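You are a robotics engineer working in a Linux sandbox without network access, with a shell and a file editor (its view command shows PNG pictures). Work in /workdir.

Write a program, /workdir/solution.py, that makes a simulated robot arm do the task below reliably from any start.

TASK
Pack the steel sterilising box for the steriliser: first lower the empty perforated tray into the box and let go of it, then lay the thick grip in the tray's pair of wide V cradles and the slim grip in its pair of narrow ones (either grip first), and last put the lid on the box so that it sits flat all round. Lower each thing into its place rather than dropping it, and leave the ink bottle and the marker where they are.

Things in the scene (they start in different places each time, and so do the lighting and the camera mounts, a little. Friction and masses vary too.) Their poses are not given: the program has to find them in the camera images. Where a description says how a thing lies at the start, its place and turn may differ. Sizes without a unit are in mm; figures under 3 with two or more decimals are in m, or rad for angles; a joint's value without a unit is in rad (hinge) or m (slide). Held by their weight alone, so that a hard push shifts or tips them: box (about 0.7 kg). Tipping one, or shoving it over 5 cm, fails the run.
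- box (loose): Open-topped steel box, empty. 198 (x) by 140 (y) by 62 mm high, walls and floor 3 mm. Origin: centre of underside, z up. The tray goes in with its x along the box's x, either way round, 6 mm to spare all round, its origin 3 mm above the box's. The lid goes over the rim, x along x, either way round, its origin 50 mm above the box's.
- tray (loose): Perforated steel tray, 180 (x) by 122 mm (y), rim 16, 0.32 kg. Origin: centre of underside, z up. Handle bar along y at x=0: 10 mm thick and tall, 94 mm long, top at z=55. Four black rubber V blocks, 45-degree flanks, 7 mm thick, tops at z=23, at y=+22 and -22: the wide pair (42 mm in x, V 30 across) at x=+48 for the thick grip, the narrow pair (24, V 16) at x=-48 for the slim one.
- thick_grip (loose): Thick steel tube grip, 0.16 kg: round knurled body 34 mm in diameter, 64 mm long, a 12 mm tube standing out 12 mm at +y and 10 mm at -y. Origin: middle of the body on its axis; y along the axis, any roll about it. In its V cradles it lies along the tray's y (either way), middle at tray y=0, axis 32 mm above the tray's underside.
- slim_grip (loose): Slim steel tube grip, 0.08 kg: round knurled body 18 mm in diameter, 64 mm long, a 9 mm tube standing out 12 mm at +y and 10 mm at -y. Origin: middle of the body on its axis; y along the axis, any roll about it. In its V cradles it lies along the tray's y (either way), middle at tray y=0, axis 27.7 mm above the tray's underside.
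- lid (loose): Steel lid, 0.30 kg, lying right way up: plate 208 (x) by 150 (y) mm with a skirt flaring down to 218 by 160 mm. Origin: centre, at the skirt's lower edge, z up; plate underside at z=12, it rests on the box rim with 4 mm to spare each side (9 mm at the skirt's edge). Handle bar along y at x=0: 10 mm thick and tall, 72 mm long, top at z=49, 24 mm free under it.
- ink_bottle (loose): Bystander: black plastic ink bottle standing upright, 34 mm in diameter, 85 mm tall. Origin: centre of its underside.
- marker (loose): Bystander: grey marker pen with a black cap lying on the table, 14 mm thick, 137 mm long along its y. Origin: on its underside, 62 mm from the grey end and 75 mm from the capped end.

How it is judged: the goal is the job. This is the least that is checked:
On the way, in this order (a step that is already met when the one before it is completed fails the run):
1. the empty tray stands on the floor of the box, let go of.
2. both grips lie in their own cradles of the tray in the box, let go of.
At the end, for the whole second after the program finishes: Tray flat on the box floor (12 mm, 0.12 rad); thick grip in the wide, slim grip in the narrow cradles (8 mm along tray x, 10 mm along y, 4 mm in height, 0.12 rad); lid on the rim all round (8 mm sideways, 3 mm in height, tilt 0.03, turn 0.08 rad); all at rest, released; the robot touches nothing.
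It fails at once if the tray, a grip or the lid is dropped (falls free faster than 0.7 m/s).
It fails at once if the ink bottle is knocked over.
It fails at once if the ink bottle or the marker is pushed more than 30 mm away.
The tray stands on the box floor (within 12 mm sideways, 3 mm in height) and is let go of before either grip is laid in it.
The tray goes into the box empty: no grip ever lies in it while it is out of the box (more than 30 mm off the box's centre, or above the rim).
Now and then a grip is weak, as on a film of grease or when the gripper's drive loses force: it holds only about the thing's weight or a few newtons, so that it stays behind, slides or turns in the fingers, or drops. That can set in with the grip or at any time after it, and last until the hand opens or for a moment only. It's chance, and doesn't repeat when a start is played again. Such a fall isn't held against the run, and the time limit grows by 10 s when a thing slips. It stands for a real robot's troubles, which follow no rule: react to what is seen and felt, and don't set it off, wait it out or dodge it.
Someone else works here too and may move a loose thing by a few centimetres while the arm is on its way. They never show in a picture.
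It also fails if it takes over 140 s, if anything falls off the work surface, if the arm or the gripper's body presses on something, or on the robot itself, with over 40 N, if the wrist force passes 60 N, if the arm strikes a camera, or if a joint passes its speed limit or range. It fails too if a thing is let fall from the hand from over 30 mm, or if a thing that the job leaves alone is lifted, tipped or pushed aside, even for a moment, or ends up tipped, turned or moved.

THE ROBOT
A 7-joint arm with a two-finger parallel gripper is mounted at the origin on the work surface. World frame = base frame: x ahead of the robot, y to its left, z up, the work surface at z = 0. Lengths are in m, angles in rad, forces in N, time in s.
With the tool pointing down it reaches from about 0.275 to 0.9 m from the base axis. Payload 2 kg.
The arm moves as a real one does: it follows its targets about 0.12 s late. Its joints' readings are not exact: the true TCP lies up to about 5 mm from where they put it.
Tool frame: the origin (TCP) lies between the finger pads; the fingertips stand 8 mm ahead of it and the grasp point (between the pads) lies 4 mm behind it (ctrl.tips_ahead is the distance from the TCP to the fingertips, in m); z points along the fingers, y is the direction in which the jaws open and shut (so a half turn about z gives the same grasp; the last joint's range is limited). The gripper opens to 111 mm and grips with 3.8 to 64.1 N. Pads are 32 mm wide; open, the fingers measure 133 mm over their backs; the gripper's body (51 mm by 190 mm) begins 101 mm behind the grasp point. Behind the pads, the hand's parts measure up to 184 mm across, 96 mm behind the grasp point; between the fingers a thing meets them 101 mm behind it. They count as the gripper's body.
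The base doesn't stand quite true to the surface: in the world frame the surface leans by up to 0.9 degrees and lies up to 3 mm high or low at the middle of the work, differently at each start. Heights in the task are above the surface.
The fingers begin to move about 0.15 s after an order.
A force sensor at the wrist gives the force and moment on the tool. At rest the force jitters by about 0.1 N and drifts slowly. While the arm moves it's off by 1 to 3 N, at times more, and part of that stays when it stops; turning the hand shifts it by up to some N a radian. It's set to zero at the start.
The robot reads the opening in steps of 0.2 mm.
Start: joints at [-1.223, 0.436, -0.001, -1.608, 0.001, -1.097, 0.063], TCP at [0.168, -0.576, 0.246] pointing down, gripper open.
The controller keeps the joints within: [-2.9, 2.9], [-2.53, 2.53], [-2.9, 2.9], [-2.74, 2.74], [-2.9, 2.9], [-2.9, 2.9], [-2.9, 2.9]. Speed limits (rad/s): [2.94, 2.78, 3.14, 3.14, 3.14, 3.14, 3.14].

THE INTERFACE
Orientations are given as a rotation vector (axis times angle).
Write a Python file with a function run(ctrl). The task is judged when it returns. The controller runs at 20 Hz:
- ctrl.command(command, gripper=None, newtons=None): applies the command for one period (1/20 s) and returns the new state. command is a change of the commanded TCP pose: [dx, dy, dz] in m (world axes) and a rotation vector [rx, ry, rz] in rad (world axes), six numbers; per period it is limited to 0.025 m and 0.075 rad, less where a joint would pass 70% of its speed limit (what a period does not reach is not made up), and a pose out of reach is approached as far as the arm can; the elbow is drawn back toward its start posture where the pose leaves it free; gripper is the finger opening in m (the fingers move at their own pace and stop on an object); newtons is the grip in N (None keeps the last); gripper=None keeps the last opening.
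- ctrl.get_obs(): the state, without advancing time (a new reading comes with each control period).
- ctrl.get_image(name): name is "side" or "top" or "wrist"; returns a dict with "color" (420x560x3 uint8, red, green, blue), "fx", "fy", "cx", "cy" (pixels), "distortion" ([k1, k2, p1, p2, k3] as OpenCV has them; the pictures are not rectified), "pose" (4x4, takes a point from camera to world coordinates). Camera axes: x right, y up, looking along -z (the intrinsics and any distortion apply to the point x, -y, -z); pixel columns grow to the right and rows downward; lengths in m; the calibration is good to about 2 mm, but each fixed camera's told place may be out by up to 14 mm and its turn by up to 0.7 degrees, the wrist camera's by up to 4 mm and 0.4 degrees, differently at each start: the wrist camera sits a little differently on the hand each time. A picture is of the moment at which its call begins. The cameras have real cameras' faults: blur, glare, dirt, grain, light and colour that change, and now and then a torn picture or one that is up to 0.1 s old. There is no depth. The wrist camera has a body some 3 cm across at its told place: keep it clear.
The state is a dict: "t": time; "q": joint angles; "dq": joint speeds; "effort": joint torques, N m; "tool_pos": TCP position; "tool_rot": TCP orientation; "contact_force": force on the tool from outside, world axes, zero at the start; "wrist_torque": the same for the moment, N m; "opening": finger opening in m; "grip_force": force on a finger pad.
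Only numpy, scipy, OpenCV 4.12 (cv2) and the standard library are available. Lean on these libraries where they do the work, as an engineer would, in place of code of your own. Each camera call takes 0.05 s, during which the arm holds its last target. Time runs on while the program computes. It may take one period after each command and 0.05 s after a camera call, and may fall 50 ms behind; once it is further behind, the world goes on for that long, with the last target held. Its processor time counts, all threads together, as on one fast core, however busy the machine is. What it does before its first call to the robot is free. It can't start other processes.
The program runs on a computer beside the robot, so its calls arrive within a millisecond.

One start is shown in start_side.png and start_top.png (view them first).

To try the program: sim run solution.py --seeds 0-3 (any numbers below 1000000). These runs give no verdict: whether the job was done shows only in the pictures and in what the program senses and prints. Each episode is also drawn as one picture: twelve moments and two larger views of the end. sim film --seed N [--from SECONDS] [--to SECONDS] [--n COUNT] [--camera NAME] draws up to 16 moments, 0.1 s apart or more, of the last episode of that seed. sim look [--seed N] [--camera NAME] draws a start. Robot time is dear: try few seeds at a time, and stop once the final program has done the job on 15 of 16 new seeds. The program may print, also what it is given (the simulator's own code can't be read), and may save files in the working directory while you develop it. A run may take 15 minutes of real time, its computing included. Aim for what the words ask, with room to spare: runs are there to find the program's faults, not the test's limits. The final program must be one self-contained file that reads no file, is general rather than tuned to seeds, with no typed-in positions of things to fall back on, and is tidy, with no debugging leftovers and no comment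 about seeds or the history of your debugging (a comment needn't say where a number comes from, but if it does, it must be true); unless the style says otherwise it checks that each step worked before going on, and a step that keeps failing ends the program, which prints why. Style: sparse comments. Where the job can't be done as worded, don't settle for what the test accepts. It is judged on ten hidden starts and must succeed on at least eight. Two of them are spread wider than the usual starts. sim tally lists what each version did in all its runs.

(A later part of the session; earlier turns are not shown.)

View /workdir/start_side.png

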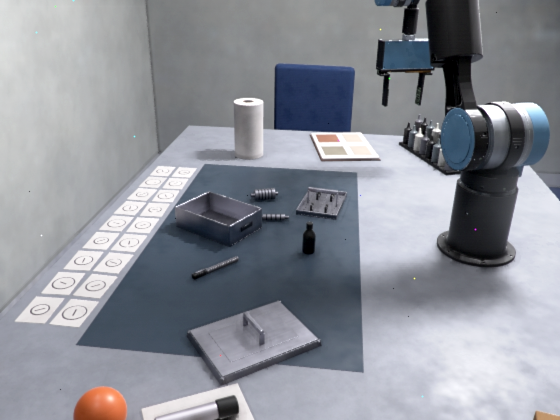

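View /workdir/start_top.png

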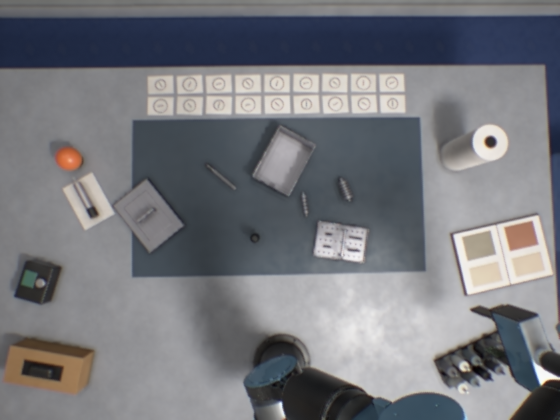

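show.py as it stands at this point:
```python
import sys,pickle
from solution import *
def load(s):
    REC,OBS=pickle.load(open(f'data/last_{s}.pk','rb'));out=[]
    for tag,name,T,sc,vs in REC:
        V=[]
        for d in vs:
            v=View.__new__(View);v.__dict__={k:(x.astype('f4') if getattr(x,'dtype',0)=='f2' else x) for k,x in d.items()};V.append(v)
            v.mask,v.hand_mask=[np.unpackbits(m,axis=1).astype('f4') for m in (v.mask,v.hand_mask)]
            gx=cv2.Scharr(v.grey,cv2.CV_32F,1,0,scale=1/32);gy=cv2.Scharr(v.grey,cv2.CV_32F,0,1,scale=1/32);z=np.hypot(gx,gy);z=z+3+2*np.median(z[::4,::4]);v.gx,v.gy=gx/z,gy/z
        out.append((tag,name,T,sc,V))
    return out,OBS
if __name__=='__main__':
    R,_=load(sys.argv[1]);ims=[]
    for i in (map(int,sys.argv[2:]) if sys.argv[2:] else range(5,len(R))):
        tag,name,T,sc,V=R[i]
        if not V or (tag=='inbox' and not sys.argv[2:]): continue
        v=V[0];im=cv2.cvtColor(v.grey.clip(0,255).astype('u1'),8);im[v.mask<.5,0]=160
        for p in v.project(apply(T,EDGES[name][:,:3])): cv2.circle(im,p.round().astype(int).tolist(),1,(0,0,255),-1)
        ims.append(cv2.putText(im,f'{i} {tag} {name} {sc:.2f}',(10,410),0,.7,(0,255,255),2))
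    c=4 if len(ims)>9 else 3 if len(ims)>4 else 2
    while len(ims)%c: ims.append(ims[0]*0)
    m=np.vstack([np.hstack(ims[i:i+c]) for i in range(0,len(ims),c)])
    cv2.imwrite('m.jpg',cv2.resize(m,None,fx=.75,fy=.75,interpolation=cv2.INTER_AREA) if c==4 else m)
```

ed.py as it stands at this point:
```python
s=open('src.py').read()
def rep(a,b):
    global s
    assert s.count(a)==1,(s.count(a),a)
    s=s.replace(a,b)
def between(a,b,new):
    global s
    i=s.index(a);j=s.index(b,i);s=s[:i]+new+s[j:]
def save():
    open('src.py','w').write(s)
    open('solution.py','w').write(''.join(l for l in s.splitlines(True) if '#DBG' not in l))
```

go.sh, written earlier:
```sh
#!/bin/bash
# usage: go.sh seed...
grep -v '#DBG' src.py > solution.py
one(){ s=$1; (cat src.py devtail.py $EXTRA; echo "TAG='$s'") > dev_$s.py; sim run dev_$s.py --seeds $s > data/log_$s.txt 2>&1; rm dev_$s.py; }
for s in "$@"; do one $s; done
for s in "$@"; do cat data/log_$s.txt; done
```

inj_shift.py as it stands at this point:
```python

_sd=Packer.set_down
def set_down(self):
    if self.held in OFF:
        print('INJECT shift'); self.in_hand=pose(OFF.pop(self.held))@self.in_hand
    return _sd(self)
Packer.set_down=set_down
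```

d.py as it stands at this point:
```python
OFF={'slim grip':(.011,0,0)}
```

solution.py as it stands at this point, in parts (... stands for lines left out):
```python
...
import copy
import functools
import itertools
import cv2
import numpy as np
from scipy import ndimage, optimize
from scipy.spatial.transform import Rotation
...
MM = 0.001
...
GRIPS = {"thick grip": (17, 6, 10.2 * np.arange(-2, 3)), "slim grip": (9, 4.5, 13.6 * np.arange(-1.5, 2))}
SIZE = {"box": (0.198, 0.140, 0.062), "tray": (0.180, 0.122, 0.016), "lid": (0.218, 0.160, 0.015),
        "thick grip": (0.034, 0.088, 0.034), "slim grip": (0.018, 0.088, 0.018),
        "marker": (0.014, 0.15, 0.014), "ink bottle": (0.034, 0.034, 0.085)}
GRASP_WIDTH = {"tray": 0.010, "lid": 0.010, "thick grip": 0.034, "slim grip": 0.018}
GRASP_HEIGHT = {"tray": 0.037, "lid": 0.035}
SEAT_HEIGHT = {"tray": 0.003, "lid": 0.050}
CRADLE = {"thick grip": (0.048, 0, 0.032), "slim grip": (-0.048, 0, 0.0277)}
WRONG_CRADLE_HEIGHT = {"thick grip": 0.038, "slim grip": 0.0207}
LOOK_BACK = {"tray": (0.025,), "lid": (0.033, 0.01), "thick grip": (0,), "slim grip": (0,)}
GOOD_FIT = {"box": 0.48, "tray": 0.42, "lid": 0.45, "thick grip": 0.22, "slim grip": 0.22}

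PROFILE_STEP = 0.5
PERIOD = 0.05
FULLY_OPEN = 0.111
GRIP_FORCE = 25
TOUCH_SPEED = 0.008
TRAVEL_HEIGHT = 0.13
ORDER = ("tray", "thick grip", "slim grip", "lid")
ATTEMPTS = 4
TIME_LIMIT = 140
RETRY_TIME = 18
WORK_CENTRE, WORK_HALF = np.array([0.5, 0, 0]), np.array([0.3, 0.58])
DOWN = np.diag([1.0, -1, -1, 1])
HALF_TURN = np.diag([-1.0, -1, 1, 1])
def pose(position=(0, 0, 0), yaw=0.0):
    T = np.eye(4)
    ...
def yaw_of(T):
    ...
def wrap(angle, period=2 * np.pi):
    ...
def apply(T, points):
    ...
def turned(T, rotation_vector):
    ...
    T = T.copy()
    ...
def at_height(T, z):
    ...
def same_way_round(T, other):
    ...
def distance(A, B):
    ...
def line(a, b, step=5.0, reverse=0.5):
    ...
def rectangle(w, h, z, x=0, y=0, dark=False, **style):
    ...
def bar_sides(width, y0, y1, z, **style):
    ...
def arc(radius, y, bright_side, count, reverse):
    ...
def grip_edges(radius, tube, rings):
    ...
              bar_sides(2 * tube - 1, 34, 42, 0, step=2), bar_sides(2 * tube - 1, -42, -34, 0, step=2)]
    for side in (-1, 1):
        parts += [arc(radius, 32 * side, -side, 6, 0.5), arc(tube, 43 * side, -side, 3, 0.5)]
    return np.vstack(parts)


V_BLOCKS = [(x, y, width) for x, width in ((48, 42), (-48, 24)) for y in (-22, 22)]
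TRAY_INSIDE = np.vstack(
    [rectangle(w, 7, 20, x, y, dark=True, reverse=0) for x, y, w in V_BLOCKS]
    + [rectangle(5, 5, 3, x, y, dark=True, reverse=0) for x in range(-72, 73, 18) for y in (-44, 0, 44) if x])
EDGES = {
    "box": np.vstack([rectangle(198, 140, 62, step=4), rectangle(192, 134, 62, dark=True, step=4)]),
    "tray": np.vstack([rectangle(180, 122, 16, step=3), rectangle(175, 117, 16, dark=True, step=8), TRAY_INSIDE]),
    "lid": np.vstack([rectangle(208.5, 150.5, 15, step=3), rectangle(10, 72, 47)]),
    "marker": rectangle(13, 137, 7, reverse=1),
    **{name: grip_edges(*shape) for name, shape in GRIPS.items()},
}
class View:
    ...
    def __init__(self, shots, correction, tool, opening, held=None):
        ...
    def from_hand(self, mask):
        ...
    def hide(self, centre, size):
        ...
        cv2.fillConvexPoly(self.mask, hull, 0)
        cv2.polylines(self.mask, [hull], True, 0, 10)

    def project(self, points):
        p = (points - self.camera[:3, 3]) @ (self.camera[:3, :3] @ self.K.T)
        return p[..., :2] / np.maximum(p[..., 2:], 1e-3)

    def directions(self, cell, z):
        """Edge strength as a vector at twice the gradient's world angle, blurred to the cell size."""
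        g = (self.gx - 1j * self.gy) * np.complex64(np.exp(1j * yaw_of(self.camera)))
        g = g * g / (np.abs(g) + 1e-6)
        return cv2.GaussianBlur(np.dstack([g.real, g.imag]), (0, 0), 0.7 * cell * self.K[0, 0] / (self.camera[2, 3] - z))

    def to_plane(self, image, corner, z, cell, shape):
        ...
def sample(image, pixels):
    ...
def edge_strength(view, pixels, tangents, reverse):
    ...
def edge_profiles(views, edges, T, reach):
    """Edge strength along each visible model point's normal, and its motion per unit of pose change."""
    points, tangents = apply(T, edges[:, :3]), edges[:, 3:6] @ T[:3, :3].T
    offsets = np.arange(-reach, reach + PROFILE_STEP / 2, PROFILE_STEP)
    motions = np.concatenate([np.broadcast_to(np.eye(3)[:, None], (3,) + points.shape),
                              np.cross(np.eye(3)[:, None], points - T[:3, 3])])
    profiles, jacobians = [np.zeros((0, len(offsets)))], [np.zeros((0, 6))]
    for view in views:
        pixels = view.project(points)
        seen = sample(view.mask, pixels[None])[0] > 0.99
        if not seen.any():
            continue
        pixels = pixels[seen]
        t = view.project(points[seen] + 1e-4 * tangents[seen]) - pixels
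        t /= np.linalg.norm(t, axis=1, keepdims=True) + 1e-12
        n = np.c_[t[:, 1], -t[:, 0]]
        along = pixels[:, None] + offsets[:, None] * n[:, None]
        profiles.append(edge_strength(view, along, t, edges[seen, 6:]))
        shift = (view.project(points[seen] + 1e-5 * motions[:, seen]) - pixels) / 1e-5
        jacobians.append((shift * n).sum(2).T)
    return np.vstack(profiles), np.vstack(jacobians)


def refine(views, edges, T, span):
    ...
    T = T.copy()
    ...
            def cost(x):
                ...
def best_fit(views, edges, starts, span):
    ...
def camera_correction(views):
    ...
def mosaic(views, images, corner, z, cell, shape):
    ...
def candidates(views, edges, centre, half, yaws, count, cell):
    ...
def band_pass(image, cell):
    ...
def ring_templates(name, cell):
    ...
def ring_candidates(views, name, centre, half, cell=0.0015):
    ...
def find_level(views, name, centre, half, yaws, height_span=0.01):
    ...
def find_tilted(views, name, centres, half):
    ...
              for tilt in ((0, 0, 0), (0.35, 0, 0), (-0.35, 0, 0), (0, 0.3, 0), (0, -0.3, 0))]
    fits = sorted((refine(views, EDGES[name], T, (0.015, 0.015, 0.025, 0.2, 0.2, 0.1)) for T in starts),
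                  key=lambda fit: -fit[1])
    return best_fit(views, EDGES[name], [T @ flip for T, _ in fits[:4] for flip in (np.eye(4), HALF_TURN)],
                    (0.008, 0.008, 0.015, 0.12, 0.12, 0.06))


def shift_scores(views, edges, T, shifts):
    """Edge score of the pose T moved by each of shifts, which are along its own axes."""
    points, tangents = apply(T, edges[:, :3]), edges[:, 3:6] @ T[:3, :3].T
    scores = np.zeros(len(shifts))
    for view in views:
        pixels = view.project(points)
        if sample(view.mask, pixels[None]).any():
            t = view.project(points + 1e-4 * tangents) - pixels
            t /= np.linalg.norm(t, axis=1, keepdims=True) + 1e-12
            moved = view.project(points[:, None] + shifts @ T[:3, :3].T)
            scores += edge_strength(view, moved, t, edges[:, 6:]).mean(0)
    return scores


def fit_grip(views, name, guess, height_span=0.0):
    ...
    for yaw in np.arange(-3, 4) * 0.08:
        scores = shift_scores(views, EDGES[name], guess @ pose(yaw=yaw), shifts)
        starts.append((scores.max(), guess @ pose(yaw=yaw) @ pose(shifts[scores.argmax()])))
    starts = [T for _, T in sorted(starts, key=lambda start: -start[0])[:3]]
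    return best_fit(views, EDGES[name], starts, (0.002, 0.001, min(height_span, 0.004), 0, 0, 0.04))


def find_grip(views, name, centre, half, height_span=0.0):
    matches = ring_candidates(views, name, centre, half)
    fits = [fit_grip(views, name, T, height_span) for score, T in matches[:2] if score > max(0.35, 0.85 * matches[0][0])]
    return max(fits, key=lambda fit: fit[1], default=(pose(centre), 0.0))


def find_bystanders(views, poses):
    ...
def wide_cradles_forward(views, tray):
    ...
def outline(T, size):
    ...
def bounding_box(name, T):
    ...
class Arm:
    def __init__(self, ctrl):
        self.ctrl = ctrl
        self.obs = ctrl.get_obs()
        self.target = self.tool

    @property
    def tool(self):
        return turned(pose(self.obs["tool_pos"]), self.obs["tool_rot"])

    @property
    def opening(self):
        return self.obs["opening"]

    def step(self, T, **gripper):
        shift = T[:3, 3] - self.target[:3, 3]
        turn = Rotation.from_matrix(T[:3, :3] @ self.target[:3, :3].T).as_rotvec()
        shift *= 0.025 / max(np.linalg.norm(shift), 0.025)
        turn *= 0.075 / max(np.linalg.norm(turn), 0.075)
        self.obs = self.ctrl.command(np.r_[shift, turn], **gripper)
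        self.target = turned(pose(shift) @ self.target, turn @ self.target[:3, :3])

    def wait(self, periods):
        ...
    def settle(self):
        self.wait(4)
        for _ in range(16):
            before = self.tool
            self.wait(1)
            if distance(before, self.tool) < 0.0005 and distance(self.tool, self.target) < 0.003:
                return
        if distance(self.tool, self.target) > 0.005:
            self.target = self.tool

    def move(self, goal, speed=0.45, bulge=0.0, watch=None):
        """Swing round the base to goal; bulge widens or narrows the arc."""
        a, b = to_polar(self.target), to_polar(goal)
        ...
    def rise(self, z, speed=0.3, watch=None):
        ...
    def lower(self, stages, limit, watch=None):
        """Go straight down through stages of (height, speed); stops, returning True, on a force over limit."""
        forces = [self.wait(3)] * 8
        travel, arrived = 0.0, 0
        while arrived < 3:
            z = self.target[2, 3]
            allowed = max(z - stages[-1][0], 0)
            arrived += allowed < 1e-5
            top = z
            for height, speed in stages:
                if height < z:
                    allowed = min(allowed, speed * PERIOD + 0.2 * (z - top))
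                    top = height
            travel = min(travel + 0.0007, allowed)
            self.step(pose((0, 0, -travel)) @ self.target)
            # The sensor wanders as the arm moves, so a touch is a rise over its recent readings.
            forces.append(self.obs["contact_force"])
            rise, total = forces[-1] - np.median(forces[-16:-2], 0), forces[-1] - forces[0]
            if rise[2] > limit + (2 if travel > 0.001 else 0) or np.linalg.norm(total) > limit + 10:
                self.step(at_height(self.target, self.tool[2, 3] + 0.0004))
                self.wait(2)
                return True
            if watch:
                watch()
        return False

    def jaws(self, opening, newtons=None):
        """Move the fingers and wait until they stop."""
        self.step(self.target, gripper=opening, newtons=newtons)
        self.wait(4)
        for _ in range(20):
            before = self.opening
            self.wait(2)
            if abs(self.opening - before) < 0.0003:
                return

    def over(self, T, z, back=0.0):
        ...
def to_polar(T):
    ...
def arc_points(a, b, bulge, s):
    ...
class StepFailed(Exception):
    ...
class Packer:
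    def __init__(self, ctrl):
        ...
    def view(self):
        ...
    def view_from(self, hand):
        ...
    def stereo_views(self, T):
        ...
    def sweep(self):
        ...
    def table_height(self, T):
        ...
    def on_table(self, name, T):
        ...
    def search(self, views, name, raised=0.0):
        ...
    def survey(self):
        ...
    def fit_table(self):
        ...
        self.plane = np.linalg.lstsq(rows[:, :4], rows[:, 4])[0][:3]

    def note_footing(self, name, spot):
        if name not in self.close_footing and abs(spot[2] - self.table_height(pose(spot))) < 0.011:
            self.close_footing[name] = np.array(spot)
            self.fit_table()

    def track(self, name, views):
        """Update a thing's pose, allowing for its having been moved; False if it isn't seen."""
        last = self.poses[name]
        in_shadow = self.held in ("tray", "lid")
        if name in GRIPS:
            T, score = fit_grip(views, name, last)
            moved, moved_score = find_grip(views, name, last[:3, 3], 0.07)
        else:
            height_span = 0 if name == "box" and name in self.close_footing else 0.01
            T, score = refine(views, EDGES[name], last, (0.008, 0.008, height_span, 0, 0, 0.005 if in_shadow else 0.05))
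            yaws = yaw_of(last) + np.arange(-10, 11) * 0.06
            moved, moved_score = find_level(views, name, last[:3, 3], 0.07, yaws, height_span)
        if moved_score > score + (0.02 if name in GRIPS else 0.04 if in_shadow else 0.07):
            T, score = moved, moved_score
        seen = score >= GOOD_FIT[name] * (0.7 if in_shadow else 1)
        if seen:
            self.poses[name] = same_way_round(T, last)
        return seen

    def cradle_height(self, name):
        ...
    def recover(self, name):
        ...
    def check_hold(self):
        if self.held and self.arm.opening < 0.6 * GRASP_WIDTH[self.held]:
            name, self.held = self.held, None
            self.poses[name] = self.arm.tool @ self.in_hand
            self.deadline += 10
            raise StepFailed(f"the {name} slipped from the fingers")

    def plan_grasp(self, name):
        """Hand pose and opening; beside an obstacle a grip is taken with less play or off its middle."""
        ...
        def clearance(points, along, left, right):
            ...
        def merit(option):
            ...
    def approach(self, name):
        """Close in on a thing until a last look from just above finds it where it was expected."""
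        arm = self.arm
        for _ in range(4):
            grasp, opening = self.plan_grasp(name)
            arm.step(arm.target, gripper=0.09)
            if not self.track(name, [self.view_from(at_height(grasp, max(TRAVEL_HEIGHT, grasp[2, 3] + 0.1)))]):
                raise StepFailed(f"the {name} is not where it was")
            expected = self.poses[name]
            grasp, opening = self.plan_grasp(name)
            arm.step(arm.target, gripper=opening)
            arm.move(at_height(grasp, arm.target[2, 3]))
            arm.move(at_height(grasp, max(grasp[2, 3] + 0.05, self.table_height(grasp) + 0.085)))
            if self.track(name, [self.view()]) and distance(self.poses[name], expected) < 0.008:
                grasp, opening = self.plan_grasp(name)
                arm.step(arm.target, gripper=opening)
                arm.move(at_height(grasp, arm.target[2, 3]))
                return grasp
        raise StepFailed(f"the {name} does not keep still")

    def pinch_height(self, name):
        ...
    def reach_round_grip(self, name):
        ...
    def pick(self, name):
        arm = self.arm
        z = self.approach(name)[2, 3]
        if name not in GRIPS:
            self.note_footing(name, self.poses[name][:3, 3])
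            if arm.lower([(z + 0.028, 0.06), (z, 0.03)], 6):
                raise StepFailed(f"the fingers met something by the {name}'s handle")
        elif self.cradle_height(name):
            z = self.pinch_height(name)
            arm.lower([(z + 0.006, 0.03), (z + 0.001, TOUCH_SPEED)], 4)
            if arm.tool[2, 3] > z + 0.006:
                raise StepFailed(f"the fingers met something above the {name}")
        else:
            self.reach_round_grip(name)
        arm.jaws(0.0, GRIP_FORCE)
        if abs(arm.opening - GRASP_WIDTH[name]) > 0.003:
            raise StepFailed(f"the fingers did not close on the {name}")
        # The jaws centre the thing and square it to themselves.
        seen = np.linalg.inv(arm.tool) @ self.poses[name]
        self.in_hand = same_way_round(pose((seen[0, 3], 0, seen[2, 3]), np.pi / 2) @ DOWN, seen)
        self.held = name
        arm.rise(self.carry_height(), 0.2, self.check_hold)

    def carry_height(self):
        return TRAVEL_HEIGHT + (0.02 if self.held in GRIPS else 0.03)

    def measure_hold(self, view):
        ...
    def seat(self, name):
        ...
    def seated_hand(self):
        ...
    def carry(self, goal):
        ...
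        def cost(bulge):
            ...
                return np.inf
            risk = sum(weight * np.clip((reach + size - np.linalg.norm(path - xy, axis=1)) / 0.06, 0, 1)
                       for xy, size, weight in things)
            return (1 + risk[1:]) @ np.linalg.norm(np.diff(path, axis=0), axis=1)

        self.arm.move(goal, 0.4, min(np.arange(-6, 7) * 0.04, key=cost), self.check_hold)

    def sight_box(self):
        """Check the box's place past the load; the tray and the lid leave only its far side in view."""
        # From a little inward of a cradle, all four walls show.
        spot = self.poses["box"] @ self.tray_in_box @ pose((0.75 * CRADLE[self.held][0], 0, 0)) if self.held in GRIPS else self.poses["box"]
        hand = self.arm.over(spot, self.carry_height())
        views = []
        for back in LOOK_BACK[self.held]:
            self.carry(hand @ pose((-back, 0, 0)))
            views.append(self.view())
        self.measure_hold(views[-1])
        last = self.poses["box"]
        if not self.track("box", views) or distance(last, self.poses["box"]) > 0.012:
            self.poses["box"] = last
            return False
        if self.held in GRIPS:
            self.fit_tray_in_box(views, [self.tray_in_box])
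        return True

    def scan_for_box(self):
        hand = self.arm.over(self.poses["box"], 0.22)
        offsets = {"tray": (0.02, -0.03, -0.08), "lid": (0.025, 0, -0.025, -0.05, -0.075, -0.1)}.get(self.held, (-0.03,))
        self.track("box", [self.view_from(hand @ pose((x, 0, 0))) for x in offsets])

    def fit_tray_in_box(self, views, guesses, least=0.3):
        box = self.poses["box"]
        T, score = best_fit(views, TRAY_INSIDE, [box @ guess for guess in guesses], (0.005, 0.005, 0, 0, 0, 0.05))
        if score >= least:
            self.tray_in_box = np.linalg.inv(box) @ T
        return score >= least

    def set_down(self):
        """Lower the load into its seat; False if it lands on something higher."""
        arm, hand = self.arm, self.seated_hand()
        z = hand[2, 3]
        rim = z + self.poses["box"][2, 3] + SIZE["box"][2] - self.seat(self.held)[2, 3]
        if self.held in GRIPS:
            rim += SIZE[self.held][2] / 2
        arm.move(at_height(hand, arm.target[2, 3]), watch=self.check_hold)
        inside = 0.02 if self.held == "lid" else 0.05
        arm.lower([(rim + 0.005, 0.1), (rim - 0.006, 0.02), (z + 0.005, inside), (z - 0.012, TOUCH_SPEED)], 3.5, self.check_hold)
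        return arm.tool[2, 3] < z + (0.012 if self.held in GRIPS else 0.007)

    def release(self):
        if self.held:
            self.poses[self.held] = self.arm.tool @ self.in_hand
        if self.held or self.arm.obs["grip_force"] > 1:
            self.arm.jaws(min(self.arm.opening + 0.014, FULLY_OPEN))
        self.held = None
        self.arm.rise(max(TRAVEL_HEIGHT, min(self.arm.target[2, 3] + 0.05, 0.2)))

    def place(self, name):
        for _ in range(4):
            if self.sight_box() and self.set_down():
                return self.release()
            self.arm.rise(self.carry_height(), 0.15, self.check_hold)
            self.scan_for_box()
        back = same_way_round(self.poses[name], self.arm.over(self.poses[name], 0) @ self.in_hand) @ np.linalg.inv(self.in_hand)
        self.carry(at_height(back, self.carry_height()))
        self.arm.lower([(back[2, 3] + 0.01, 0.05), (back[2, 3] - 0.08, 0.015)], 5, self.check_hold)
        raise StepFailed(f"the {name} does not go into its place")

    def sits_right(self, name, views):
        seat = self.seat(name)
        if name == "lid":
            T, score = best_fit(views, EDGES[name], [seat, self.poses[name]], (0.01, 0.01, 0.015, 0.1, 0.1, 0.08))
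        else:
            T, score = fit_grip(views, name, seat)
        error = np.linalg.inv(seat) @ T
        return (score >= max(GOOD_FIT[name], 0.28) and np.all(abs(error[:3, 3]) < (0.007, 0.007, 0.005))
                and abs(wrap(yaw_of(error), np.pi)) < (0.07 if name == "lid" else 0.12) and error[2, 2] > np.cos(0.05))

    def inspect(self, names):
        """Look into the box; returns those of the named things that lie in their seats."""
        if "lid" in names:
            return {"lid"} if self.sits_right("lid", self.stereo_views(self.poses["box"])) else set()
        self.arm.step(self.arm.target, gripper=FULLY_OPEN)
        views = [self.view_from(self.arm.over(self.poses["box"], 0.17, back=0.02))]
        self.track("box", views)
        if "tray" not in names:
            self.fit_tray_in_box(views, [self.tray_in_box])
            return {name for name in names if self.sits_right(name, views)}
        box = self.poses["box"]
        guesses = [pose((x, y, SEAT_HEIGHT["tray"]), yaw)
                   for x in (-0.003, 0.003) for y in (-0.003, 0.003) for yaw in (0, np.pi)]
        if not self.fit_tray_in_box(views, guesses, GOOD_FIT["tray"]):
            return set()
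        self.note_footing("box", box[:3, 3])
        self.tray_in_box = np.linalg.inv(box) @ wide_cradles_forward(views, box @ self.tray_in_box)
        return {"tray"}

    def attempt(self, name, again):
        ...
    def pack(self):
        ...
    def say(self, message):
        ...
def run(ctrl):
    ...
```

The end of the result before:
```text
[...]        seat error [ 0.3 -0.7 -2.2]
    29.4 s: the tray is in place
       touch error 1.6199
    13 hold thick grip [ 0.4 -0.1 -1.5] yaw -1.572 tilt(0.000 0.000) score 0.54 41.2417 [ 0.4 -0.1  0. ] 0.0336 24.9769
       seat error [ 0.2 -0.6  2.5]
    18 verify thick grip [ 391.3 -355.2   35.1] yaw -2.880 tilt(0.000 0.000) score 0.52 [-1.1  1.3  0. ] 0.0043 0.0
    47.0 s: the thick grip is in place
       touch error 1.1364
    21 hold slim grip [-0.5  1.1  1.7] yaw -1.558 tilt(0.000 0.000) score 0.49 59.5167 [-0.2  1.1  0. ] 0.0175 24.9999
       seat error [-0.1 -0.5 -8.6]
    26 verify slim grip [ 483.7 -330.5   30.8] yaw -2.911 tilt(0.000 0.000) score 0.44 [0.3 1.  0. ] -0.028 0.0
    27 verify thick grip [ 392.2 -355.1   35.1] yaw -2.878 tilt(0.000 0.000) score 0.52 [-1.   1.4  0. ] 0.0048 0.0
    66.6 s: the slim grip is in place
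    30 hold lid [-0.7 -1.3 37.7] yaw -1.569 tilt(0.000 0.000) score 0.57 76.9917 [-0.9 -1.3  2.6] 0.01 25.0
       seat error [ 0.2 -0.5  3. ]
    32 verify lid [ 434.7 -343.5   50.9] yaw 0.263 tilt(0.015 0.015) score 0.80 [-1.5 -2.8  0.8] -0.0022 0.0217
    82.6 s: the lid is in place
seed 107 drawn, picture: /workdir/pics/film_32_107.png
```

```bash
cd /workdir; for s in 102 104 106; do cp data/last_$s.pk data/last_${s}b.pk; done; grep -E "inbox|track box" data/log_102.txt; grep -A22 "21 hold" data/log_104.txt; python3 show.py 102 30 35 37;cp m.jpg m1.jpg; python3 show.py 106 18; cp m.jpg m3.jpg; python3 show.py 104 21 26 28 30; python3 -c "
import cv2,numpy as np
a=cv2.imread('m1.jpg');a[420:,560:]=cv2.imread('m3.jpg')[:,:560]
cv2.imwrite('m.jpg',np.vstack([a,cv2.imread('m.jpg')]))
from show import *
R,O=load(104)
print([(round(o['t'],2),round(o['grip_force'],1),round(o['opening']*1000,1),round(o['tool_pos'][2]*1000)) for o,c in O if 55.5<o['t']<57])
R,O=load(107)
print([(round(o['grip_force'],1),round(float(o['contact_force'][2]),1),round(o['tool_pos'][2]*1000)) for o,c in O[::2] if 61<o['t']<64.6])"
```

View /workdir/m.jpg

```text
    8 track box [429.8 334.9   0.2] yaw 2.883 tilt(0.000 0.000) score 0.50 25.0 [-1.4  0.9  4. ]
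    9 track box [429.8 334.6  -0.9] yaw 2.884 tilt(0.000 0.000) score 0.78 31.4583 [ 0.  -0.3 -1.1]
    10 inbox tray [431.2 335.1   2.1] yaw 2.881 tilt(0.000 0.000) score 0.58 [-1.2 -0.8  3. ]
    14 track box [429.5 334.8  -0.9] yaw 2.886 tilt(0.000 0.000) score 0.79 41.0417 [-0.3  0.2  0. ]
    15 inbox tray [430.9 335.3   2.1] yaw 2.882 tilt(0.000 0.000) score 0.62 [-1.2 -0.8  3. ]
    16 track box [429.8 334.7  -0.9] yaw 2.884 tilt(0.000 0.000) score 0.79 46.7917 [ 0.3 -0.2  0. ]
    17 inbox tray [432.3 334.9   2.1] yaw 2.879 tilt(0.000 0.000) score 0.40 [-2.3 -0.9  3. ]
    22 track box [429.8 335.1  -0.9] yaw 2.885 tilt(0.000 0.000) score 0.79 58.35 [-0.   0.4  0. ]
    23 inbox tray [432.3 335.5   2.1] yaw 2.875 tilt(0.000 0.000) score 0.37 [-2.4 -1.1  3. ]
    24 track box [429.9 334.7  -0.9] yaw 2.884 tilt(0.000 0.000) score 0.78 64.1 [ 0.1 -0.4  0. ]
    25 inbox tray [431.9 334.9   2.1] yaw 2.876 tilt(0.000 0.000) score 0.34 [-1.9 -0.8  3. ]
    32 track box [429.7 334.9  -0.9] yaw 2.885 tilt(0.000 0.000) score 0.79 74.6083 [-0.2  0.3  0. ]
    33 inbox tray [430.9 335.6   2.1] yaw 2.871 tilt(0.000 0.000) score 0.40 [-1. -1.  3.]
    34 track box [429.8 334.6  -0.9] yaw 2.884 tilt(0.000 0.000) score 0.78 80.35 [ 0.2 -0.3  0. ]
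    35 inbox tray [425.  338.8   2.1] yaw 2.891 tilt(0.000 0.000) score 0.09 [ 5.7 -2.8  3. ]
    42 track box [429.6 334.9  -0.9] yaw 2.885 tilt(0.000 0.000) score 0.79 91.0917 [-0.2  0.3  0. ]
    43 inbox tray [435.4 342.1   2.1] yaw 2.841 tilt(0.000 0.000) score 0.04 [-3.7 -8.4  3. ]
    44 track box [429.8 334.6  -0.9] yaw 2.885 tilt(0.000 0.000) score 0.78 96.7 [ 0.2 -0.3  0. ]
    45 inbox tray [426.2 340.9   2.1] yaw 2.922 tilt(0.000 0.000) score 0.00 [ 5.1 -5.2  3. ]
    52 track box [429.6 335.   -0.9] yaw 2.885 tilt(0.000 0.000) score 0.79 109.0833 [-0.2  0.4  0. ]
    53 inbox tray [435.8 342.2   2.1] yaw 2.840 tilt(0.000 0.000) score 0.05 [-4.2 -8.5  3. ]
    54 track box [429.7 334.7  -0.9] yaw 2.885 tilt(0.000 0.000) score 0.78 114.6333 [ 0.1 -0.3  0. ]
    55 inbox tray [425.5 340.8   2.1] yaw 2.911 tilt(0.000 0.000) score -0.00 [ 5.6 -4.8  3. ]
    21 hold slim grip [1.5 0.1 2.7] yaw 1.571 tilt(0.000 0.000) score 0.39 56.1583 [1.1 0.1 0. ] 0.0175 24.9718
    22 track box [608.2 -25.1  -2.9] yaw 2.677 tilt(0.000 0.000) score 0.83 56.1583 [-0.5  0.2  0. ]
    23 inbox tray [610.4 -27.1   0.1] yaw -0.455 tilt(0.000 0.000) score 0.40 [-2.8  0.8  3. ]
    56.8 s: the slim grip slipped from the fingers
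    24 track box [608.6 -25.3  -2.9] yaw 2.677 tilt(0.000 0.000) score 0.82 58.3167 [ 0.4 -0.2  0. ]
    25 inbox tray [610.8 -26.9   0.1] yaw -0.452 tilt(0.000 0.000) score 0.40 [-2.6  0.4  3. ]
    26 verify slim grip [573.9  -5.4  27.8] yaw -0.480 tilt(0.000 0.000) score 0.15 [5.4 3.2 0. ] -0.028 0.0
    27 verify thick grip [652.3 -49.3  32.1] yaw -0.481 tilt(0.000 0.000) score 0.41 [-0.9 -2.1  0. ] -0.0289 0.0
    58.3 s: the slim grip is not in place
    28 recover slim grip [623.1 -35.1  12.8] yaw 2.619 tilt(0.000 0.000) score 0.32 60.95
    29 track slim grip [625.7 -35.1  12.8] yaw 2.659 tilt(0.000 0.000) score 0.29 62.675 [ 2.5 -0.   0. ]
    30 track slim grip [625.2 -34.7  12.8] yaw 2.635 tilt(0.000 0.000) score 0.28 64.0583 [-0.5  0.4  0. ]
       contact 65.4417 0.0651 [-1.8  1.2 23. ] [-2.2  0.9 23.2]
       touch error 53.3732
    65.6 s: the fingers met something above the slim grip
    31 track box [608.7 -25.3  -2.9] yaw 2.677 tilt(0.000 0.000) score 0.82 67.1917 [ 0. -0.  0.]
    32 inbox tray [610.9 -26.8   0.1] yaw -0.453 tilt(0.000 0.000) score 0.41 [-2.6  0.4  3. ]
    33 verify slim grip [583.4   4.6  27.8] yaw -0.413 tilt(0.000 0.000) score 0.13 [ 9.6 16.2  0. ] 0.04 0.0
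    34 verify thick grip [652.2 -49.2  32.1] yaw -0.484 tilt(0.000 0.000) score 0.40 [-1.1 -2.   0. ] -0.0314 0.0
    67.2 s: the slim grip is not in place
    35 recover slim grip [624.6 -36.3   4.3] yaw 2.646 tilt(0.000 0.000) score 0.30 69.7
    36 track slim grip [622.2 -35.6   4.3] yaw 2.680 tilt(0.000 0.000) score 0.25 71.5333 [-2.4  0.7  0. ]
    37 track slim grip [624.4 -22.3   4.3] yaw 2.708 tilt(0.000 0.000) score 0.27 72.8833 [ 2.2 13.4  0. ]
[(55.51, 25.0, 17.5, 152), (55.56, 25.0, 17.5, 151), (55.61, 25.0, 17.5, 151), (55.66, 25.0, 17.5, 151), (55.71, 25.0, 17.5, 151), (55.76, 25.0, 17.5, 151), (55.81, 25.0, 17.5, 151), (55.86, 25.0, 17.5, 151), (55.91, 25.0, 17.5, 150), (55.96, 25.0, 17.5, 150), (56.01, 25.0, 17.5, 150), (56.37, 25.0, 17.5, 151), (56.42, 18.7, 17.7, 151), (56.47, 7.7, 17.7, 150), (56.52, 6.9, 17.7, 150), (56.57, 6.2, 17.5, 150), (56.62, 0.0, 6.8, 150), (56.67, 0.0, 2.4, 151), (56.72, 0.0, 0.8, 152), (56.77, 0.0, 0.4, 152), (56.82, 0.0, 0.4, 152), (56.87, 0.0, 0.4, 151), (56.92, 0.0, 0.4, 152), (56.97, 0.0, 0.4, 154)]
[(25.0, -0.5, 80), (25.0, -0.9, 78), (25.0, -0.5, 76), (25.0, -0.4, 75), (25.0, -0.5, 72), (25.0, -0.9, 70), (25.0, -0.6, 68), (25.0, -0.1, 65), (25.0, -0.1, 61), (25.0, -0.6, 56), (25.0, -0.7, 50), (25.0, -1.3, 45), (25.0, -0.9, 42), (25.0, -0.8, 40), (25.0, -0.8, 38), (25.0, -1.1, 38), (25.0, -0.5, 37), (25.0, -0.4, 36), (25.0, 0.4, 35), (25.0, 1.5, 34), (25.0, 2.5, 34), (25.0, 2.4, 33), (25.0, 2.8, 32), (25.0, 2.6, 31), (25.0, 2.7, 30), (25.0, 2.7, 30), (25.0, 2.8, 29), (25.0, 2.8, 28), (25.0, 2.7, 27), (25.0, 2.5, 26), (25.0, 2.7, 25), (25.0, 2.8, 25), (25.0, 11.0, 24), (25.0, 14.3, 24), (25.0, 9.9, 24), (25.0, 10.8, 24)]
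```

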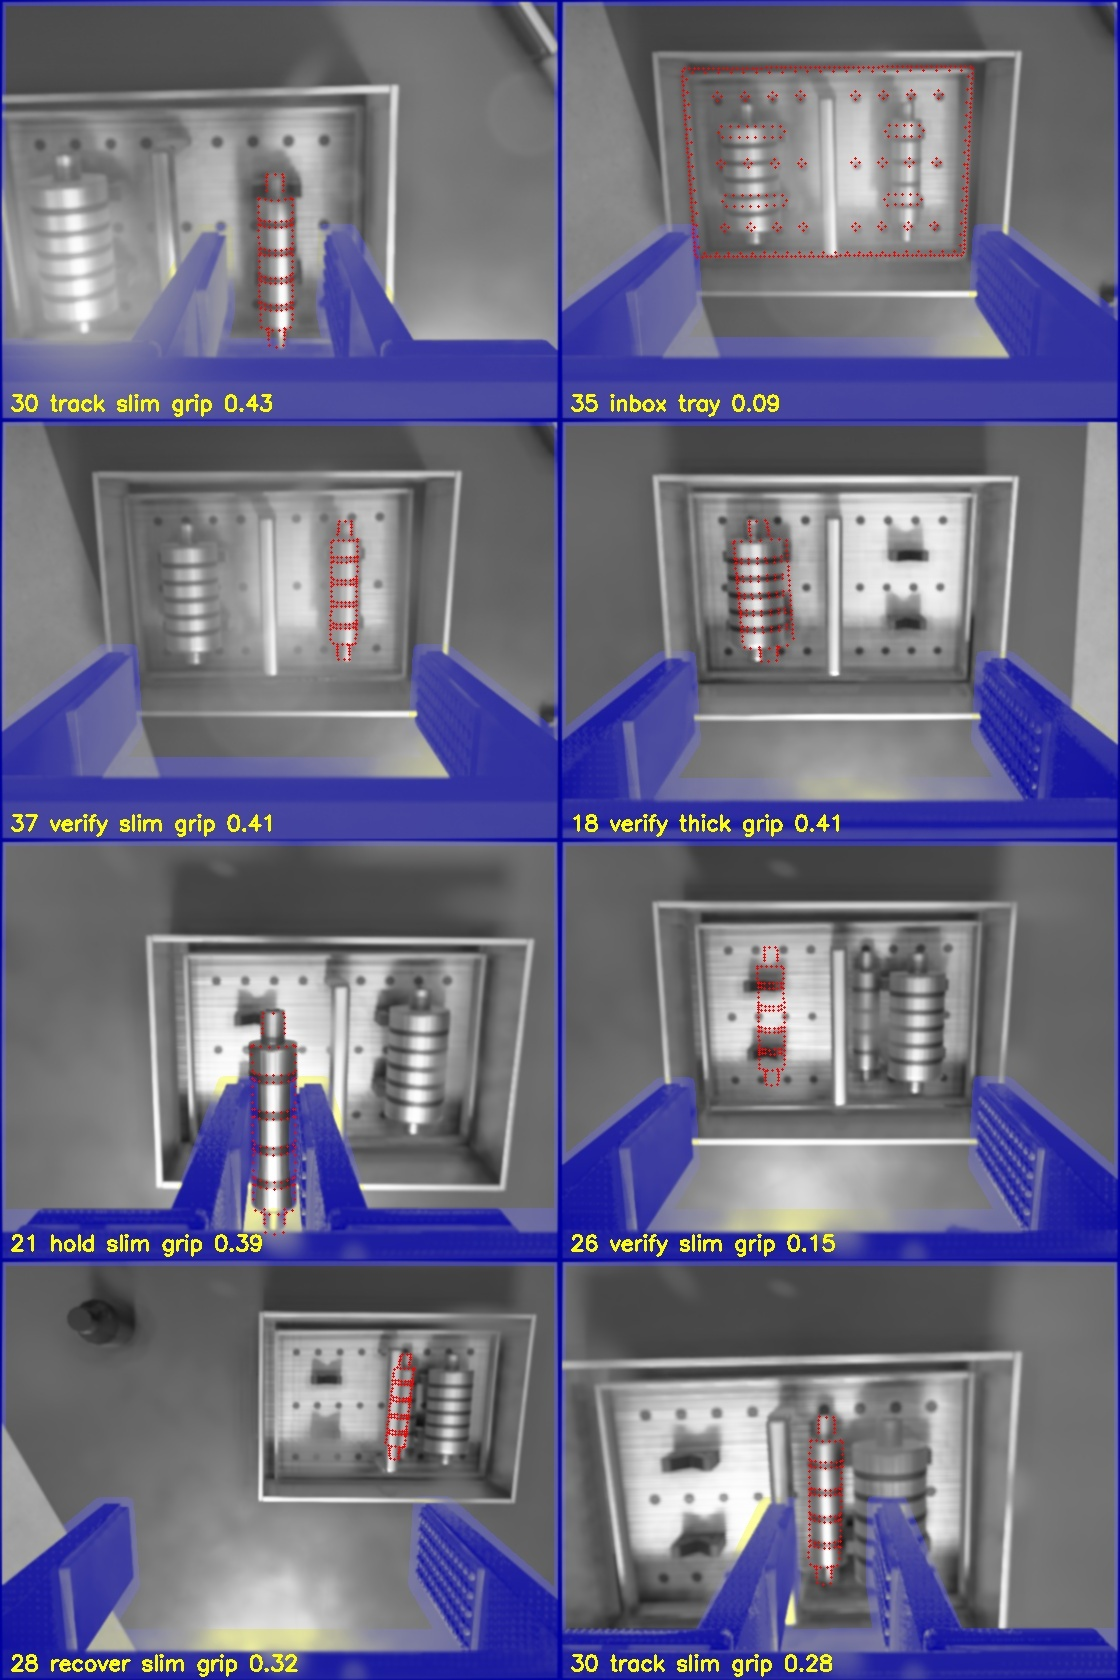

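```bash
cd /workdir; python3 - <<'E'
from ed import *
between('        # From a little inward','        views = []','        hand = self.arm.over(self.seat(self.held), self.carry_height())\n')
rep('(0.02 if self.held in GRIPS else 0.03)','(0.005 if self.held in GRIPS else 0.03)')
between('TRAY_INSIDE = np.vstack(','EDGES = {','''TRAY_HOLES = np.vstack([rectangle(5, 5, 3, x, y, dark=True, reverse=0)
                        for x in range(-72, 73, 18) for y in (-44, 0, 44) if x])
TRAY_INSIDE = np.vstack([TRAY_HOLES] + [rectangle(w, 7, 20, x, y, dark=True, reverse=0) for x, y, w in V_BLOCKS])
LOADED_TRAY = np.vstack([TRAY_HOLES, bar_sides(10, -45, 45, 52, step=8)])
''')
between('    def fit_tray_in_box','    def set_down','''    def fit_tray_in_box(self, views, edges, yaws, least):
        box = self.poses["box"]
        play = np.arange(-7, 8) * MM
        guesses = [box @ pose((0, 0, SEAT_HEIGHT["tray"]), yaw + k * 0.02) for yaw in yaws for k in range(-4, 5)]
        starts = best_shifts(views, edges, guesses, np.array(list(itertools.product(play, play, [0]))))
        T, score = best_fit(views, edges, starts, (0.001, 0.001, 0, 0, 0, 0.015))
        log('inbox', 'tray', T, score, views, (np.linalg.inv(box) @ T)[:3, 3] * 1000) #DBG
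        if score >= least:
            self.tray_in_box = np.linalg.inv(box) @ T
        return score >= least

    def follow_tray(self, views):
        """The tray has some play in the box and may have shifted."""
        self.fit_tray_in_box(views, LOADED_TRAY, [np.pi * round(yaw_of(self.tray_in_box) / np.pi)], 0.25)

''')
rep('''        if self.held in GRIPS:
            self.fit_tray_in_box(views, [self.tray_in_box])''','''        if self.held in GRIPS:
            self.follow_tray(views)''')
rep('self.fit_tray_in_box(views, [self.tray_in_box])','self.follow_tray(views)')
between('        guesses = [pose((x, y, SEAT','            return set()','        if not self.fit_tray_in_box(views, TRAY_INSIDE, (0, np.pi), GOOD_FIT["tray"]):\n')
between('def shift_scores','def find_grip','''def best_shifts(views, edges, guesses, shifts):
    """Try each guess at each shift along its own axes; returns the three best, each at its best shift."""
    results = []
    for T in guesses:
        points, tangents = apply(T, edges[:, :3]), edges[:, 3:6] @ T[:3, :3].T
        scores = np.zeros(len(shifts))
        for view in views:
            if sample(view.mask, view.project(points)[None]).any():
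                pixels = view.project(points[:, None] + shifts @ T[:3, :3].T)
                scores += edge_strength(view, pixels, view.project_tangents(points, tangents), edges[:, 6:]).mean(0)
        results.append((scores.max(), T @ pose(shifts[scores.argmax()])))
    return [T for _, T in sorted(results, key=lambda result: -result[0])[:3]]


def fit_grip(views, name, guess, height_span=0.0):
    """The rings repeat, so a dense search goes before the refinement."""
    heights = np.linspace(-height_span, height_span, 1 + 2 * round(height_span / 0.008))
    shifts = np.array(list(itertools.product(np.arange(-4, 5) * 0.0022, np.arange(-13, 14) * 0.0013, heights)))
    starts = best_shifts(views, EDGES[name], [guess @ pose(yaw=k * 0.055) for k in range(-4, 5)], shifts)
    return best_fit(views, EDGES[name], starts, (0.001, 0.001, min(height_span, 0.004), 0, 0, 0.02))


''')
rep('''        t = view.project(points[seen] + 1e-4 * tangents[seen]) - pixels
        t /= np.linalg.norm(t, axis=1, keepdims=True) + 1e-12
''','''        t = view.project_tangents(points[seen], tangents[seen])
''')
rep('''    def directions(''','''    def project_tangents(self, points, tangents):
        t = self.project(points + 1e-4 * tangents) - self.project(points)
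        return t / (np.linalg.norm(t, axis=1, keepdims=True) + 1e-12)

    def directions(''')
# three-wall view: the tray's holes break the tie
rep('''        if moved_score > score + (0.02 if name in GRIPS else 0.04 if in_shadow else 0.07):
''','''        if may_have_moved and moved_score > score + (0.02 if name in GRIPS else 0.04 if in_shadow else 0.06):
''')
rep('def track(self, name, views):','def track(self, name, views, may_have_moved=True):')
rep('def sight_box(self):','def sight_box(self, just_scanned):')
rep('if not self.track("box", views) or','if not self.track("box", views, may_have_moved=not just_scanned) or')
rep('        self.track("box", [self.view_from(hand @ pose((x, 0, 0)))','        return self.track("box", [self.view_from(hand @ pose((x, 0, 0)))')
rep('''        for _ in range(4):
            if self.sight_box() and''','''        scanned = False
        for _ in range(4):
            if self.sight_box(scanned) and''')
rep('            self.scan_for_box()\n','            scanned = self.scan_for_box()\n')
rep('''            T, score = fit_grip(views, name, seat)
''','''            T, score = fit_grip(views, name, seat)
            seated, seated_score = refine(views, EDGES[name], seat @ pose((0, apply(np.linalg.inv(seat), T[:3, 3])[1], 0)),
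                                          (0.002, 0.001, 0, 0, 0, 0.01))
            if seated_score > score - 0.05:
                T = seated
''')
rep('(2 if travel > 0.001 else 0)','(2.5 if travel > 1.2 * TOUCH_SPEED * PERIOD else 0)')
rep('(z - 0.012, TOUCH_SPEED)], 3.5,','(z - 0.012, TOUCH_SPEED)],\n                  2.5 if self.held in GRIPS else 3.5,')
rep('''        if self.held:
            self.poses[self.held] = self.arm.tool @ self.in_hand
''','''        if self.held:
            self.poses[self.held] = self.arm.tool @ self.in_hand
        if self.held in GRIPS:
            # Fingertips resting on the rubber blocks would drag the tray as they open.
            self.arm.move(pose((0, 0, 0.0008)) @ self.arm.target)
''')
rep('''            raise StepFailed(f"the {name} slipped from the fingers")
''','''            raise StepFailed(f"the {name} slipped from the fingers")
        if self.held and self.arm.obs["grip_force"] < 0.8 * GRIP_FORCE:
            self.arm.newtons = FIRM_GRIP_FORCE
''')
rep('GRIP_FORCE = 25\n','GRIP_FORCE, FIRM_GRIP_FORCE = 25, 55\n')
rep('def step(self, T, **gripper):','def step(self, T, gripper=None):')
rep('np.r_[shift, turn], **gripper)','np.r_[shift, turn], gripper=self.gripper, newtons=self.newtons)')
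rep('''        shift = T[:3, 3] - self.target[:3, 3]
''','''        shift = T[:3, 3] - self.target[:3, 3]
''')
rep('def step(self, T, gripper=None):','def step(self, T):')
rep('''        self.target = self.tool

    @property
    def tool''','''        self.target = self.tool
        self.gripper = FULLY_OPEN
        self.newtons = GRIP_FORCE

    @property
    def tool''')
rep('def jaws(self, opening, newtons=None):','def jaws(self, opening):')
rep('''        self.step(self.target, gripper=opening, newtons=newtons)
        self.wait(4)''','''        self.gripper, self.newtons = opening, GRIP_FORCE
        self.wait(5)''')
rep('arm.jaws(0.0, GRIP_FORCE)','arm.jaws(0.0)')
import re,ed
ed.s=re.sub(r'((?:self\.)?arm)\.step\((?:self\.)?arm\.target, gripper=(\w+|0\.09)\)',r'\1.gripper = \2',ed.s)
save()
E
grep -n "gripper" src.py
echo "OFF={'slim grip':(.011,0,0)}" > d.py; EXTRA="inj_shift.py d.py" ./go.sh 102 | grep -E "^seed|peaks| s: |error|verify|INJ|inbox|Error"
./go.sh 104 105 108 109 | grep -E "^seed|peaks| s: |seat error|verify|inbox|Error"
```

```text
456:        self.gripper = FULLY_OPEN
472:        self.obs = self.ctrl.command(np.r_[shift, turn], gripper=self.gripper, newtons=self.newtons)
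538:        self.gripper, self.newtons = opening, GRIP_FORCE
606:        self.arm.gripper = FULLY_OPEN
687:        self.arm.gripper = FULLY_OPEN
747:            arm.gripper = 0.09
752:            arm.gripper = opening
757:                arm.gripper = opening
945:        self.arm.gripper = FULLY_OPEN
seed 102: ran (96.87 s, 7.02 s of it while the program computed)
  peaks (forces smoothed over 0.04 s; joint_speed as a share of its limit): {'wrist_N': 25.5, 'joint_speed': 0.29}; upsets: ['tray was moved 26 mm at 15.0 s']
       seat error [ 0.4  0.1 -1.6]
    10 inbox tray [431.3 335.2   2.2] yaw 2.881 tilt(0.000 0.000) score 0.58 [-1.2 -0.8  3. ]
    31.4 s: the tray is in place
       touch error 2.2834
    15 inbox tray [430.7 335.4   2.2] yaw 2.880 tilt(0.000 0.000) score 0.68 [-1.3 -1.   3. ]
       seat error [-0.1 -0.2  2.4]
    17 inbox tray [432.4 335.1   2.2] yaw 2.878 tilt(0.000 0.000) score 0.50 [-2.4 -1.1  3. ]
    18 verify thick grip [386.4 346.2  34.2] yaw 2.879 tilt(0.000 0.000) score 0.42 [-0.6  1.3  0. ] 0.0006 0.0
    46.6 s: the thick grip is in place
       touch error 1.7069
    23 inbox tray [432.6 335.5   2.2] yaw 2.881 tilt(0.000 0.000) score 0.53 [-3. -1.  3.]
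    INJECT shift
       seat error [-0.2 -0.2  3.6]
    25 inbox tray [432.5 335.1   2.2] yaw 2.878 tilt(0.000 0.000) score 0.46 [-2.4 -1.1  3. ]
    26 verify thick grip [386.5 346.1  34.2] yaw 2.884 tilt(0.000 0.000) score 0.43 [-0.7  1.3  0. ] 0.006 0.0
    27 verify slim grip [474.  311.2  29.9] yaw 2.868 tilt(0.000 0.000) score 0.48 [ 1.7 12.2  0. ] -0.01 0.0
    63.5 s: the slim grip is not in place
    33 inbox tray [431.9 335.4   2.2] yaw 2.881 tilt(0.000 0.000) score 0.52 [-2.3 -0.9  3. ]
       seat error [0.  0.  2.6]
    35 inbox tray [431.6 335.3   2.2] yaw 2.879 tilt(0.000 0.000) score 0.46 [-1.5 -1.   3. ]
    36 verify thick grip [385.8 346.2  34.2] yaw 2.889 tilt(0.000 0.000) score 0.43 [-0.8  1.3  0. ] 0.0094 0.0
    37 verify slim grip [476.4 323.3  29.9] yaw 2.874 tilt(0.000 0.000) score 0.47 [1.6 0.  0. ] -0.0055 0.0
    79.7 s: the slim grip is in place
       seat error [-0. -0. -1.]
    42 verify lid [431.6 334.1  48.4] yaw 2.880 tilt(-0.001 -0.015) score 0.73 [-1.7  0.1 -0.8] -0.0042 0.0146
    95.5 s: the lid is in place
seed 102 drawn, picture: /workdir/pics/film_33_102.png
seed 104: ran (79.81 s, 6.46 s of it while the program computed)
  peaks (forces smoothed over 0.04 s; joint_speed as a share of its limit): {'wrist_N': 18.93, 'joint_speed': 0.38}
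       seat error [ 0.5 -0.7 -0.3]
    10 inbox tray [610.1 -26.5   0.1] yaw -0.464 tilt(0.000 0.000) score 0.66 [-1.7  0.5  3. ]
    30.9 s: the tray is in place
    15 inbox tray [610.1 -25.8   0.1] yaw -0.467 tilt(0.000 0.000) score 0.65 [-1.8  0.7  3. ]
       seat error [ 0.1 -0.5  2. ]
    17 inbox tray [611.2 -27.    0.1] yaw -0.461 tilt(0.000 0.000) score 0.54 [-2.9  0.5  3. ]
    18 verify thick grip [652.8 -49.7  32.1] yaw -0.471 tilt(0.000 0.000) score 0.40 [-0.6 -1.9  0. ] -0.01 0.0
    46.4 s: the thick grip is in place
    23 inbox tray [610.3 -27.1   0.1] yaw -0.464 tilt(0.000 0.000) score 0.49 [-2.9  0.7  3. ]
       seat error [-0.2 -0.4  2.2]
    25 inbox tray [611.3 -27.    0.1] yaw -0.465 tilt(0.000 0.000) score 0.47 [-3.   0.4  3. ]
    26 verify thick grip [652.8 -49.7  32.1] yaw -0.475 tilt(0.000 0.000) score 0.40 [-0.7 -1.7  0. ] -0.01 0.0
    27 verify slim grip [569.3  -7.7  27.8] yaw -0.455 tilt(0.000 0.000) score 0.37 [ 1.9 -1.6  0. ] 0.01 0.0
    61.9 s: the slim grip is in place
       seat error [ 0.1 -0.5 -0.9]
    32 verify lid [608.7 -27.4  47.3] yaw 2.684 tilt(-0.022 0.012) score 0.77 [-0.7  1.9  0.1] 0.0053 0.0245
    78.4 s: the lid is in place
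seed 104 drawn, picture: /workdir/pics/film_34_104.png
seed 105: ran (80.91 s, 5.61 s of it while the program computed)
  peaks (forces smoothed over 0.04 s; joint_speed as a share of its limit): {'wrist_N': 23.21, 'joint_speed': 0.39}; upsets: ['tray was moved 29 mm at 14.2 s']
       seat error [-0.  -0.1 -0.5]
    10 inbox tray [367.8 235.3   4.8] yaw -0.008 tilt(0.000 0.000) score 0.65 [ 0.3 -0.6  3. ]
    28.9 s: the tray is in place
    15 inbox tray [367.5 236.6   4.8] yaw -0.005 tilt(0.000 0.000) score 0.65 [ 0.  -0.6  3. ]
       seat error [ 0.  -0.1  2.1]
    17 inbox tray [367.8 235.8   4.8] yaw -0.006 tilt(0.000 0.000) score 0.57 [-0.  -0.7  3. ]
    18 verify thick grip [414.8 234.4  36.8] yaw -0.011 tilt(0.000 0.000) score 0.52 [-1.  -1.1  0. ] -0.0051 0.0
    47.0 s: the thick grip is in place
    23 inbox tray [367.4 235.5   4.8] yaw -0.007 tilt(0.000 0.000) score 0.56 [ 0.2 -0.8  3. ]
       seat error [-0.1 -0.1 -3.5]
    25 inbox tray [368.9 235.7   4.8] yaw -0.009 tilt(0.000 0.000) score 0.52 [ 1.1 -0.7  3. ]
    26 verify thick grip [415.8 234.3  36.8] yaw -0.014 tilt(0.000 0.000) score 0.52 [-1.1 -1.   0. ] -0.005 0.0
    27 verify slim grip [319.5 234.9  32.5] yaw -0.019 tilt(0.000 0.000) score 0.44 [-1.4 -1.2  0. ] -0.01 0.0
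    62.3 s: the slim grip is in place
       seat error [ 0.3  0.1 -0.2]
    32 verify lid [369.1 236.   52.5] yaw -0.011 tilt(-0.018 -0.003) score 0.79 [ 0.9 -0.6  0.7] -0.0041 0.0185
    79.5 s: the lid is in place
seed 105 drawn, picture: /workdir/pics/film_35_105.png
seed 108: ran (80.62 s, 5.87 s of it while the program computed)
  peaks (forces smoothed over 0.04 s; joint_speed as a share of its limit): {'wrist_N': 12.39, 'joint_speed': 0.3}; upsets: ['tray was moved 27 mm at 13.6 s']
       seat error [ 0.  -0.6 -0.3]
    10 inbox tray [ 564.2 -430.9    1.7] yaw -0.196 tilt(0.000 0.000) score 0.67 [0.8 1.3 3. ]
    29.4 s: the tray is in place
    15 inbox tray [ 564.7 -430.2    1.7] yaw -0.196 tilt(0.000 0.000) score 0.65 [0.6 1.  3. ]
       seat error [-0.1 -0.4  2.8]
    17 inbox tray [ 565.  -431.     1.7] yaw -0.200 tilt(0.000 0.000) score 0.57 [-0.   1.2  3. ]
    18 verify thick grip [ 610.3 -439.6   33.7] yaw -0.198 tilt(0.000 0.000) score 0.47 [-1.9  0.6  0. ] 0.002 0.0
    46.5 s: the thick grip is in place
    23 inbox tray [ 564.4 -431.3    1.7] yaw -0.198 tilt(0.000 0.000) score 0.56 [0.4 1.1 3. ]
       seat error [-0.3 -0.3  1.1]
    25 inbox tray [ 565.  -431.3    1.7] yaw -0.197 tilt(0.000 0.000) score 0.49 [-0.2  1.5  3. ]
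    26 verify slim grip [ 519.3 -422.3   29.4] yaw -0.210 tilt(0.000 0.000) score 0.41 [ 1.4 -0.2  0. ] -0.013 0.0
    27 verify thick grip [ 610.4 -439.8   33.7] yaw -0.195 tilt(0.000 0.000) score 0.47 [-1.8  0.5  0. ] 0.0022 0.0
    63.5 s: the slim grip is in place
       seat error [ 0.1 -0.3 -1. ]
    32 verify lid [ 563.6 -432.7   48.8] yaw 2.945 tilt(-0.032 0.016) score 0.78 [0.9 2.6 0. ] -0.0011 0.036
    79.2 s: the lid is in place
seed 108 drawn, picture: /workdir/pics/film_36_108.png
seed 109: ran (80.22 s, 5.87 s of it while the program computed)
  peaks (forces smoothed over 0.04 s; joint_speed as a share of its limit): {'wrist_N': 24.48, 'joint_speed': 0.3}
       seat error [ 0.2 -0.6 -1.3]
    10 inbox tray [ 380.9 -227.8    6. ] yaw 2.927 tilt(0.000 0.000) score 0.69 [-1.5  1.4  3. ]
    29.0 s: the tray is in place
    15 inbox tray [ 381.5 -228.4    6. ] yaw 2.927 tilt(0.000 0.000) score 0.63 [-2.2  1.9  3. ]
       seat error [-0.2 -0.3  1.8]
    17 inbox tray [ 381.1 -228.1    6. ] yaw 2.924 tilt(0.000 0.000) score 0.59 [-1.8  1.5  3. ]
    18 verify thick grip [ 335.3 -218.7   38. ] yaw 2.915 tilt(0.000 0.000) score 0.50 [-1.2  0.7  0. ] -0.0097 0.0
    43.7 s: the thick grip is in place
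    23 inbox tray [ 381.8 -227.4    6. ] yaw 2.926 tilt(0.000 0.000) score 0.55 [-2.  2.  3.]
       seat error [ 0.5 -0.5  2.8]
    25 inbox tray [ 381.4 -228.2    6. ] yaw 2.923 tilt(0.000 0.000) score 0.51 [-2.   1.6  3. ]
    26 verify thick grip [ 335.2 -218.7   38. ] yaw 2.913 tilt(0.000 0.000) score 0.49 [-0.9  0.7  0. ] -0.0092 0.0
    27 verify slim grip [ 426.  -238.5   33.7] yaw 2.924 tilt(0.000 0.000) score 0.42 [2.1 0.4 0. ] 0.0012 0.0
    60.2 s: the slim grip is in place
       seat error [ 0.1 -0.5 -0.7]
    32 verify lid [ 377.7 -228.6   53.6] yaw 2.922 tilt(-0.027 0.022) score 0.78 [1.3 3.2 0.5] -0.0019 0.0348
    78.8 s: the lid is in place
seed 109 drawn, picture: /workdir/pics/film_37_109.png
```

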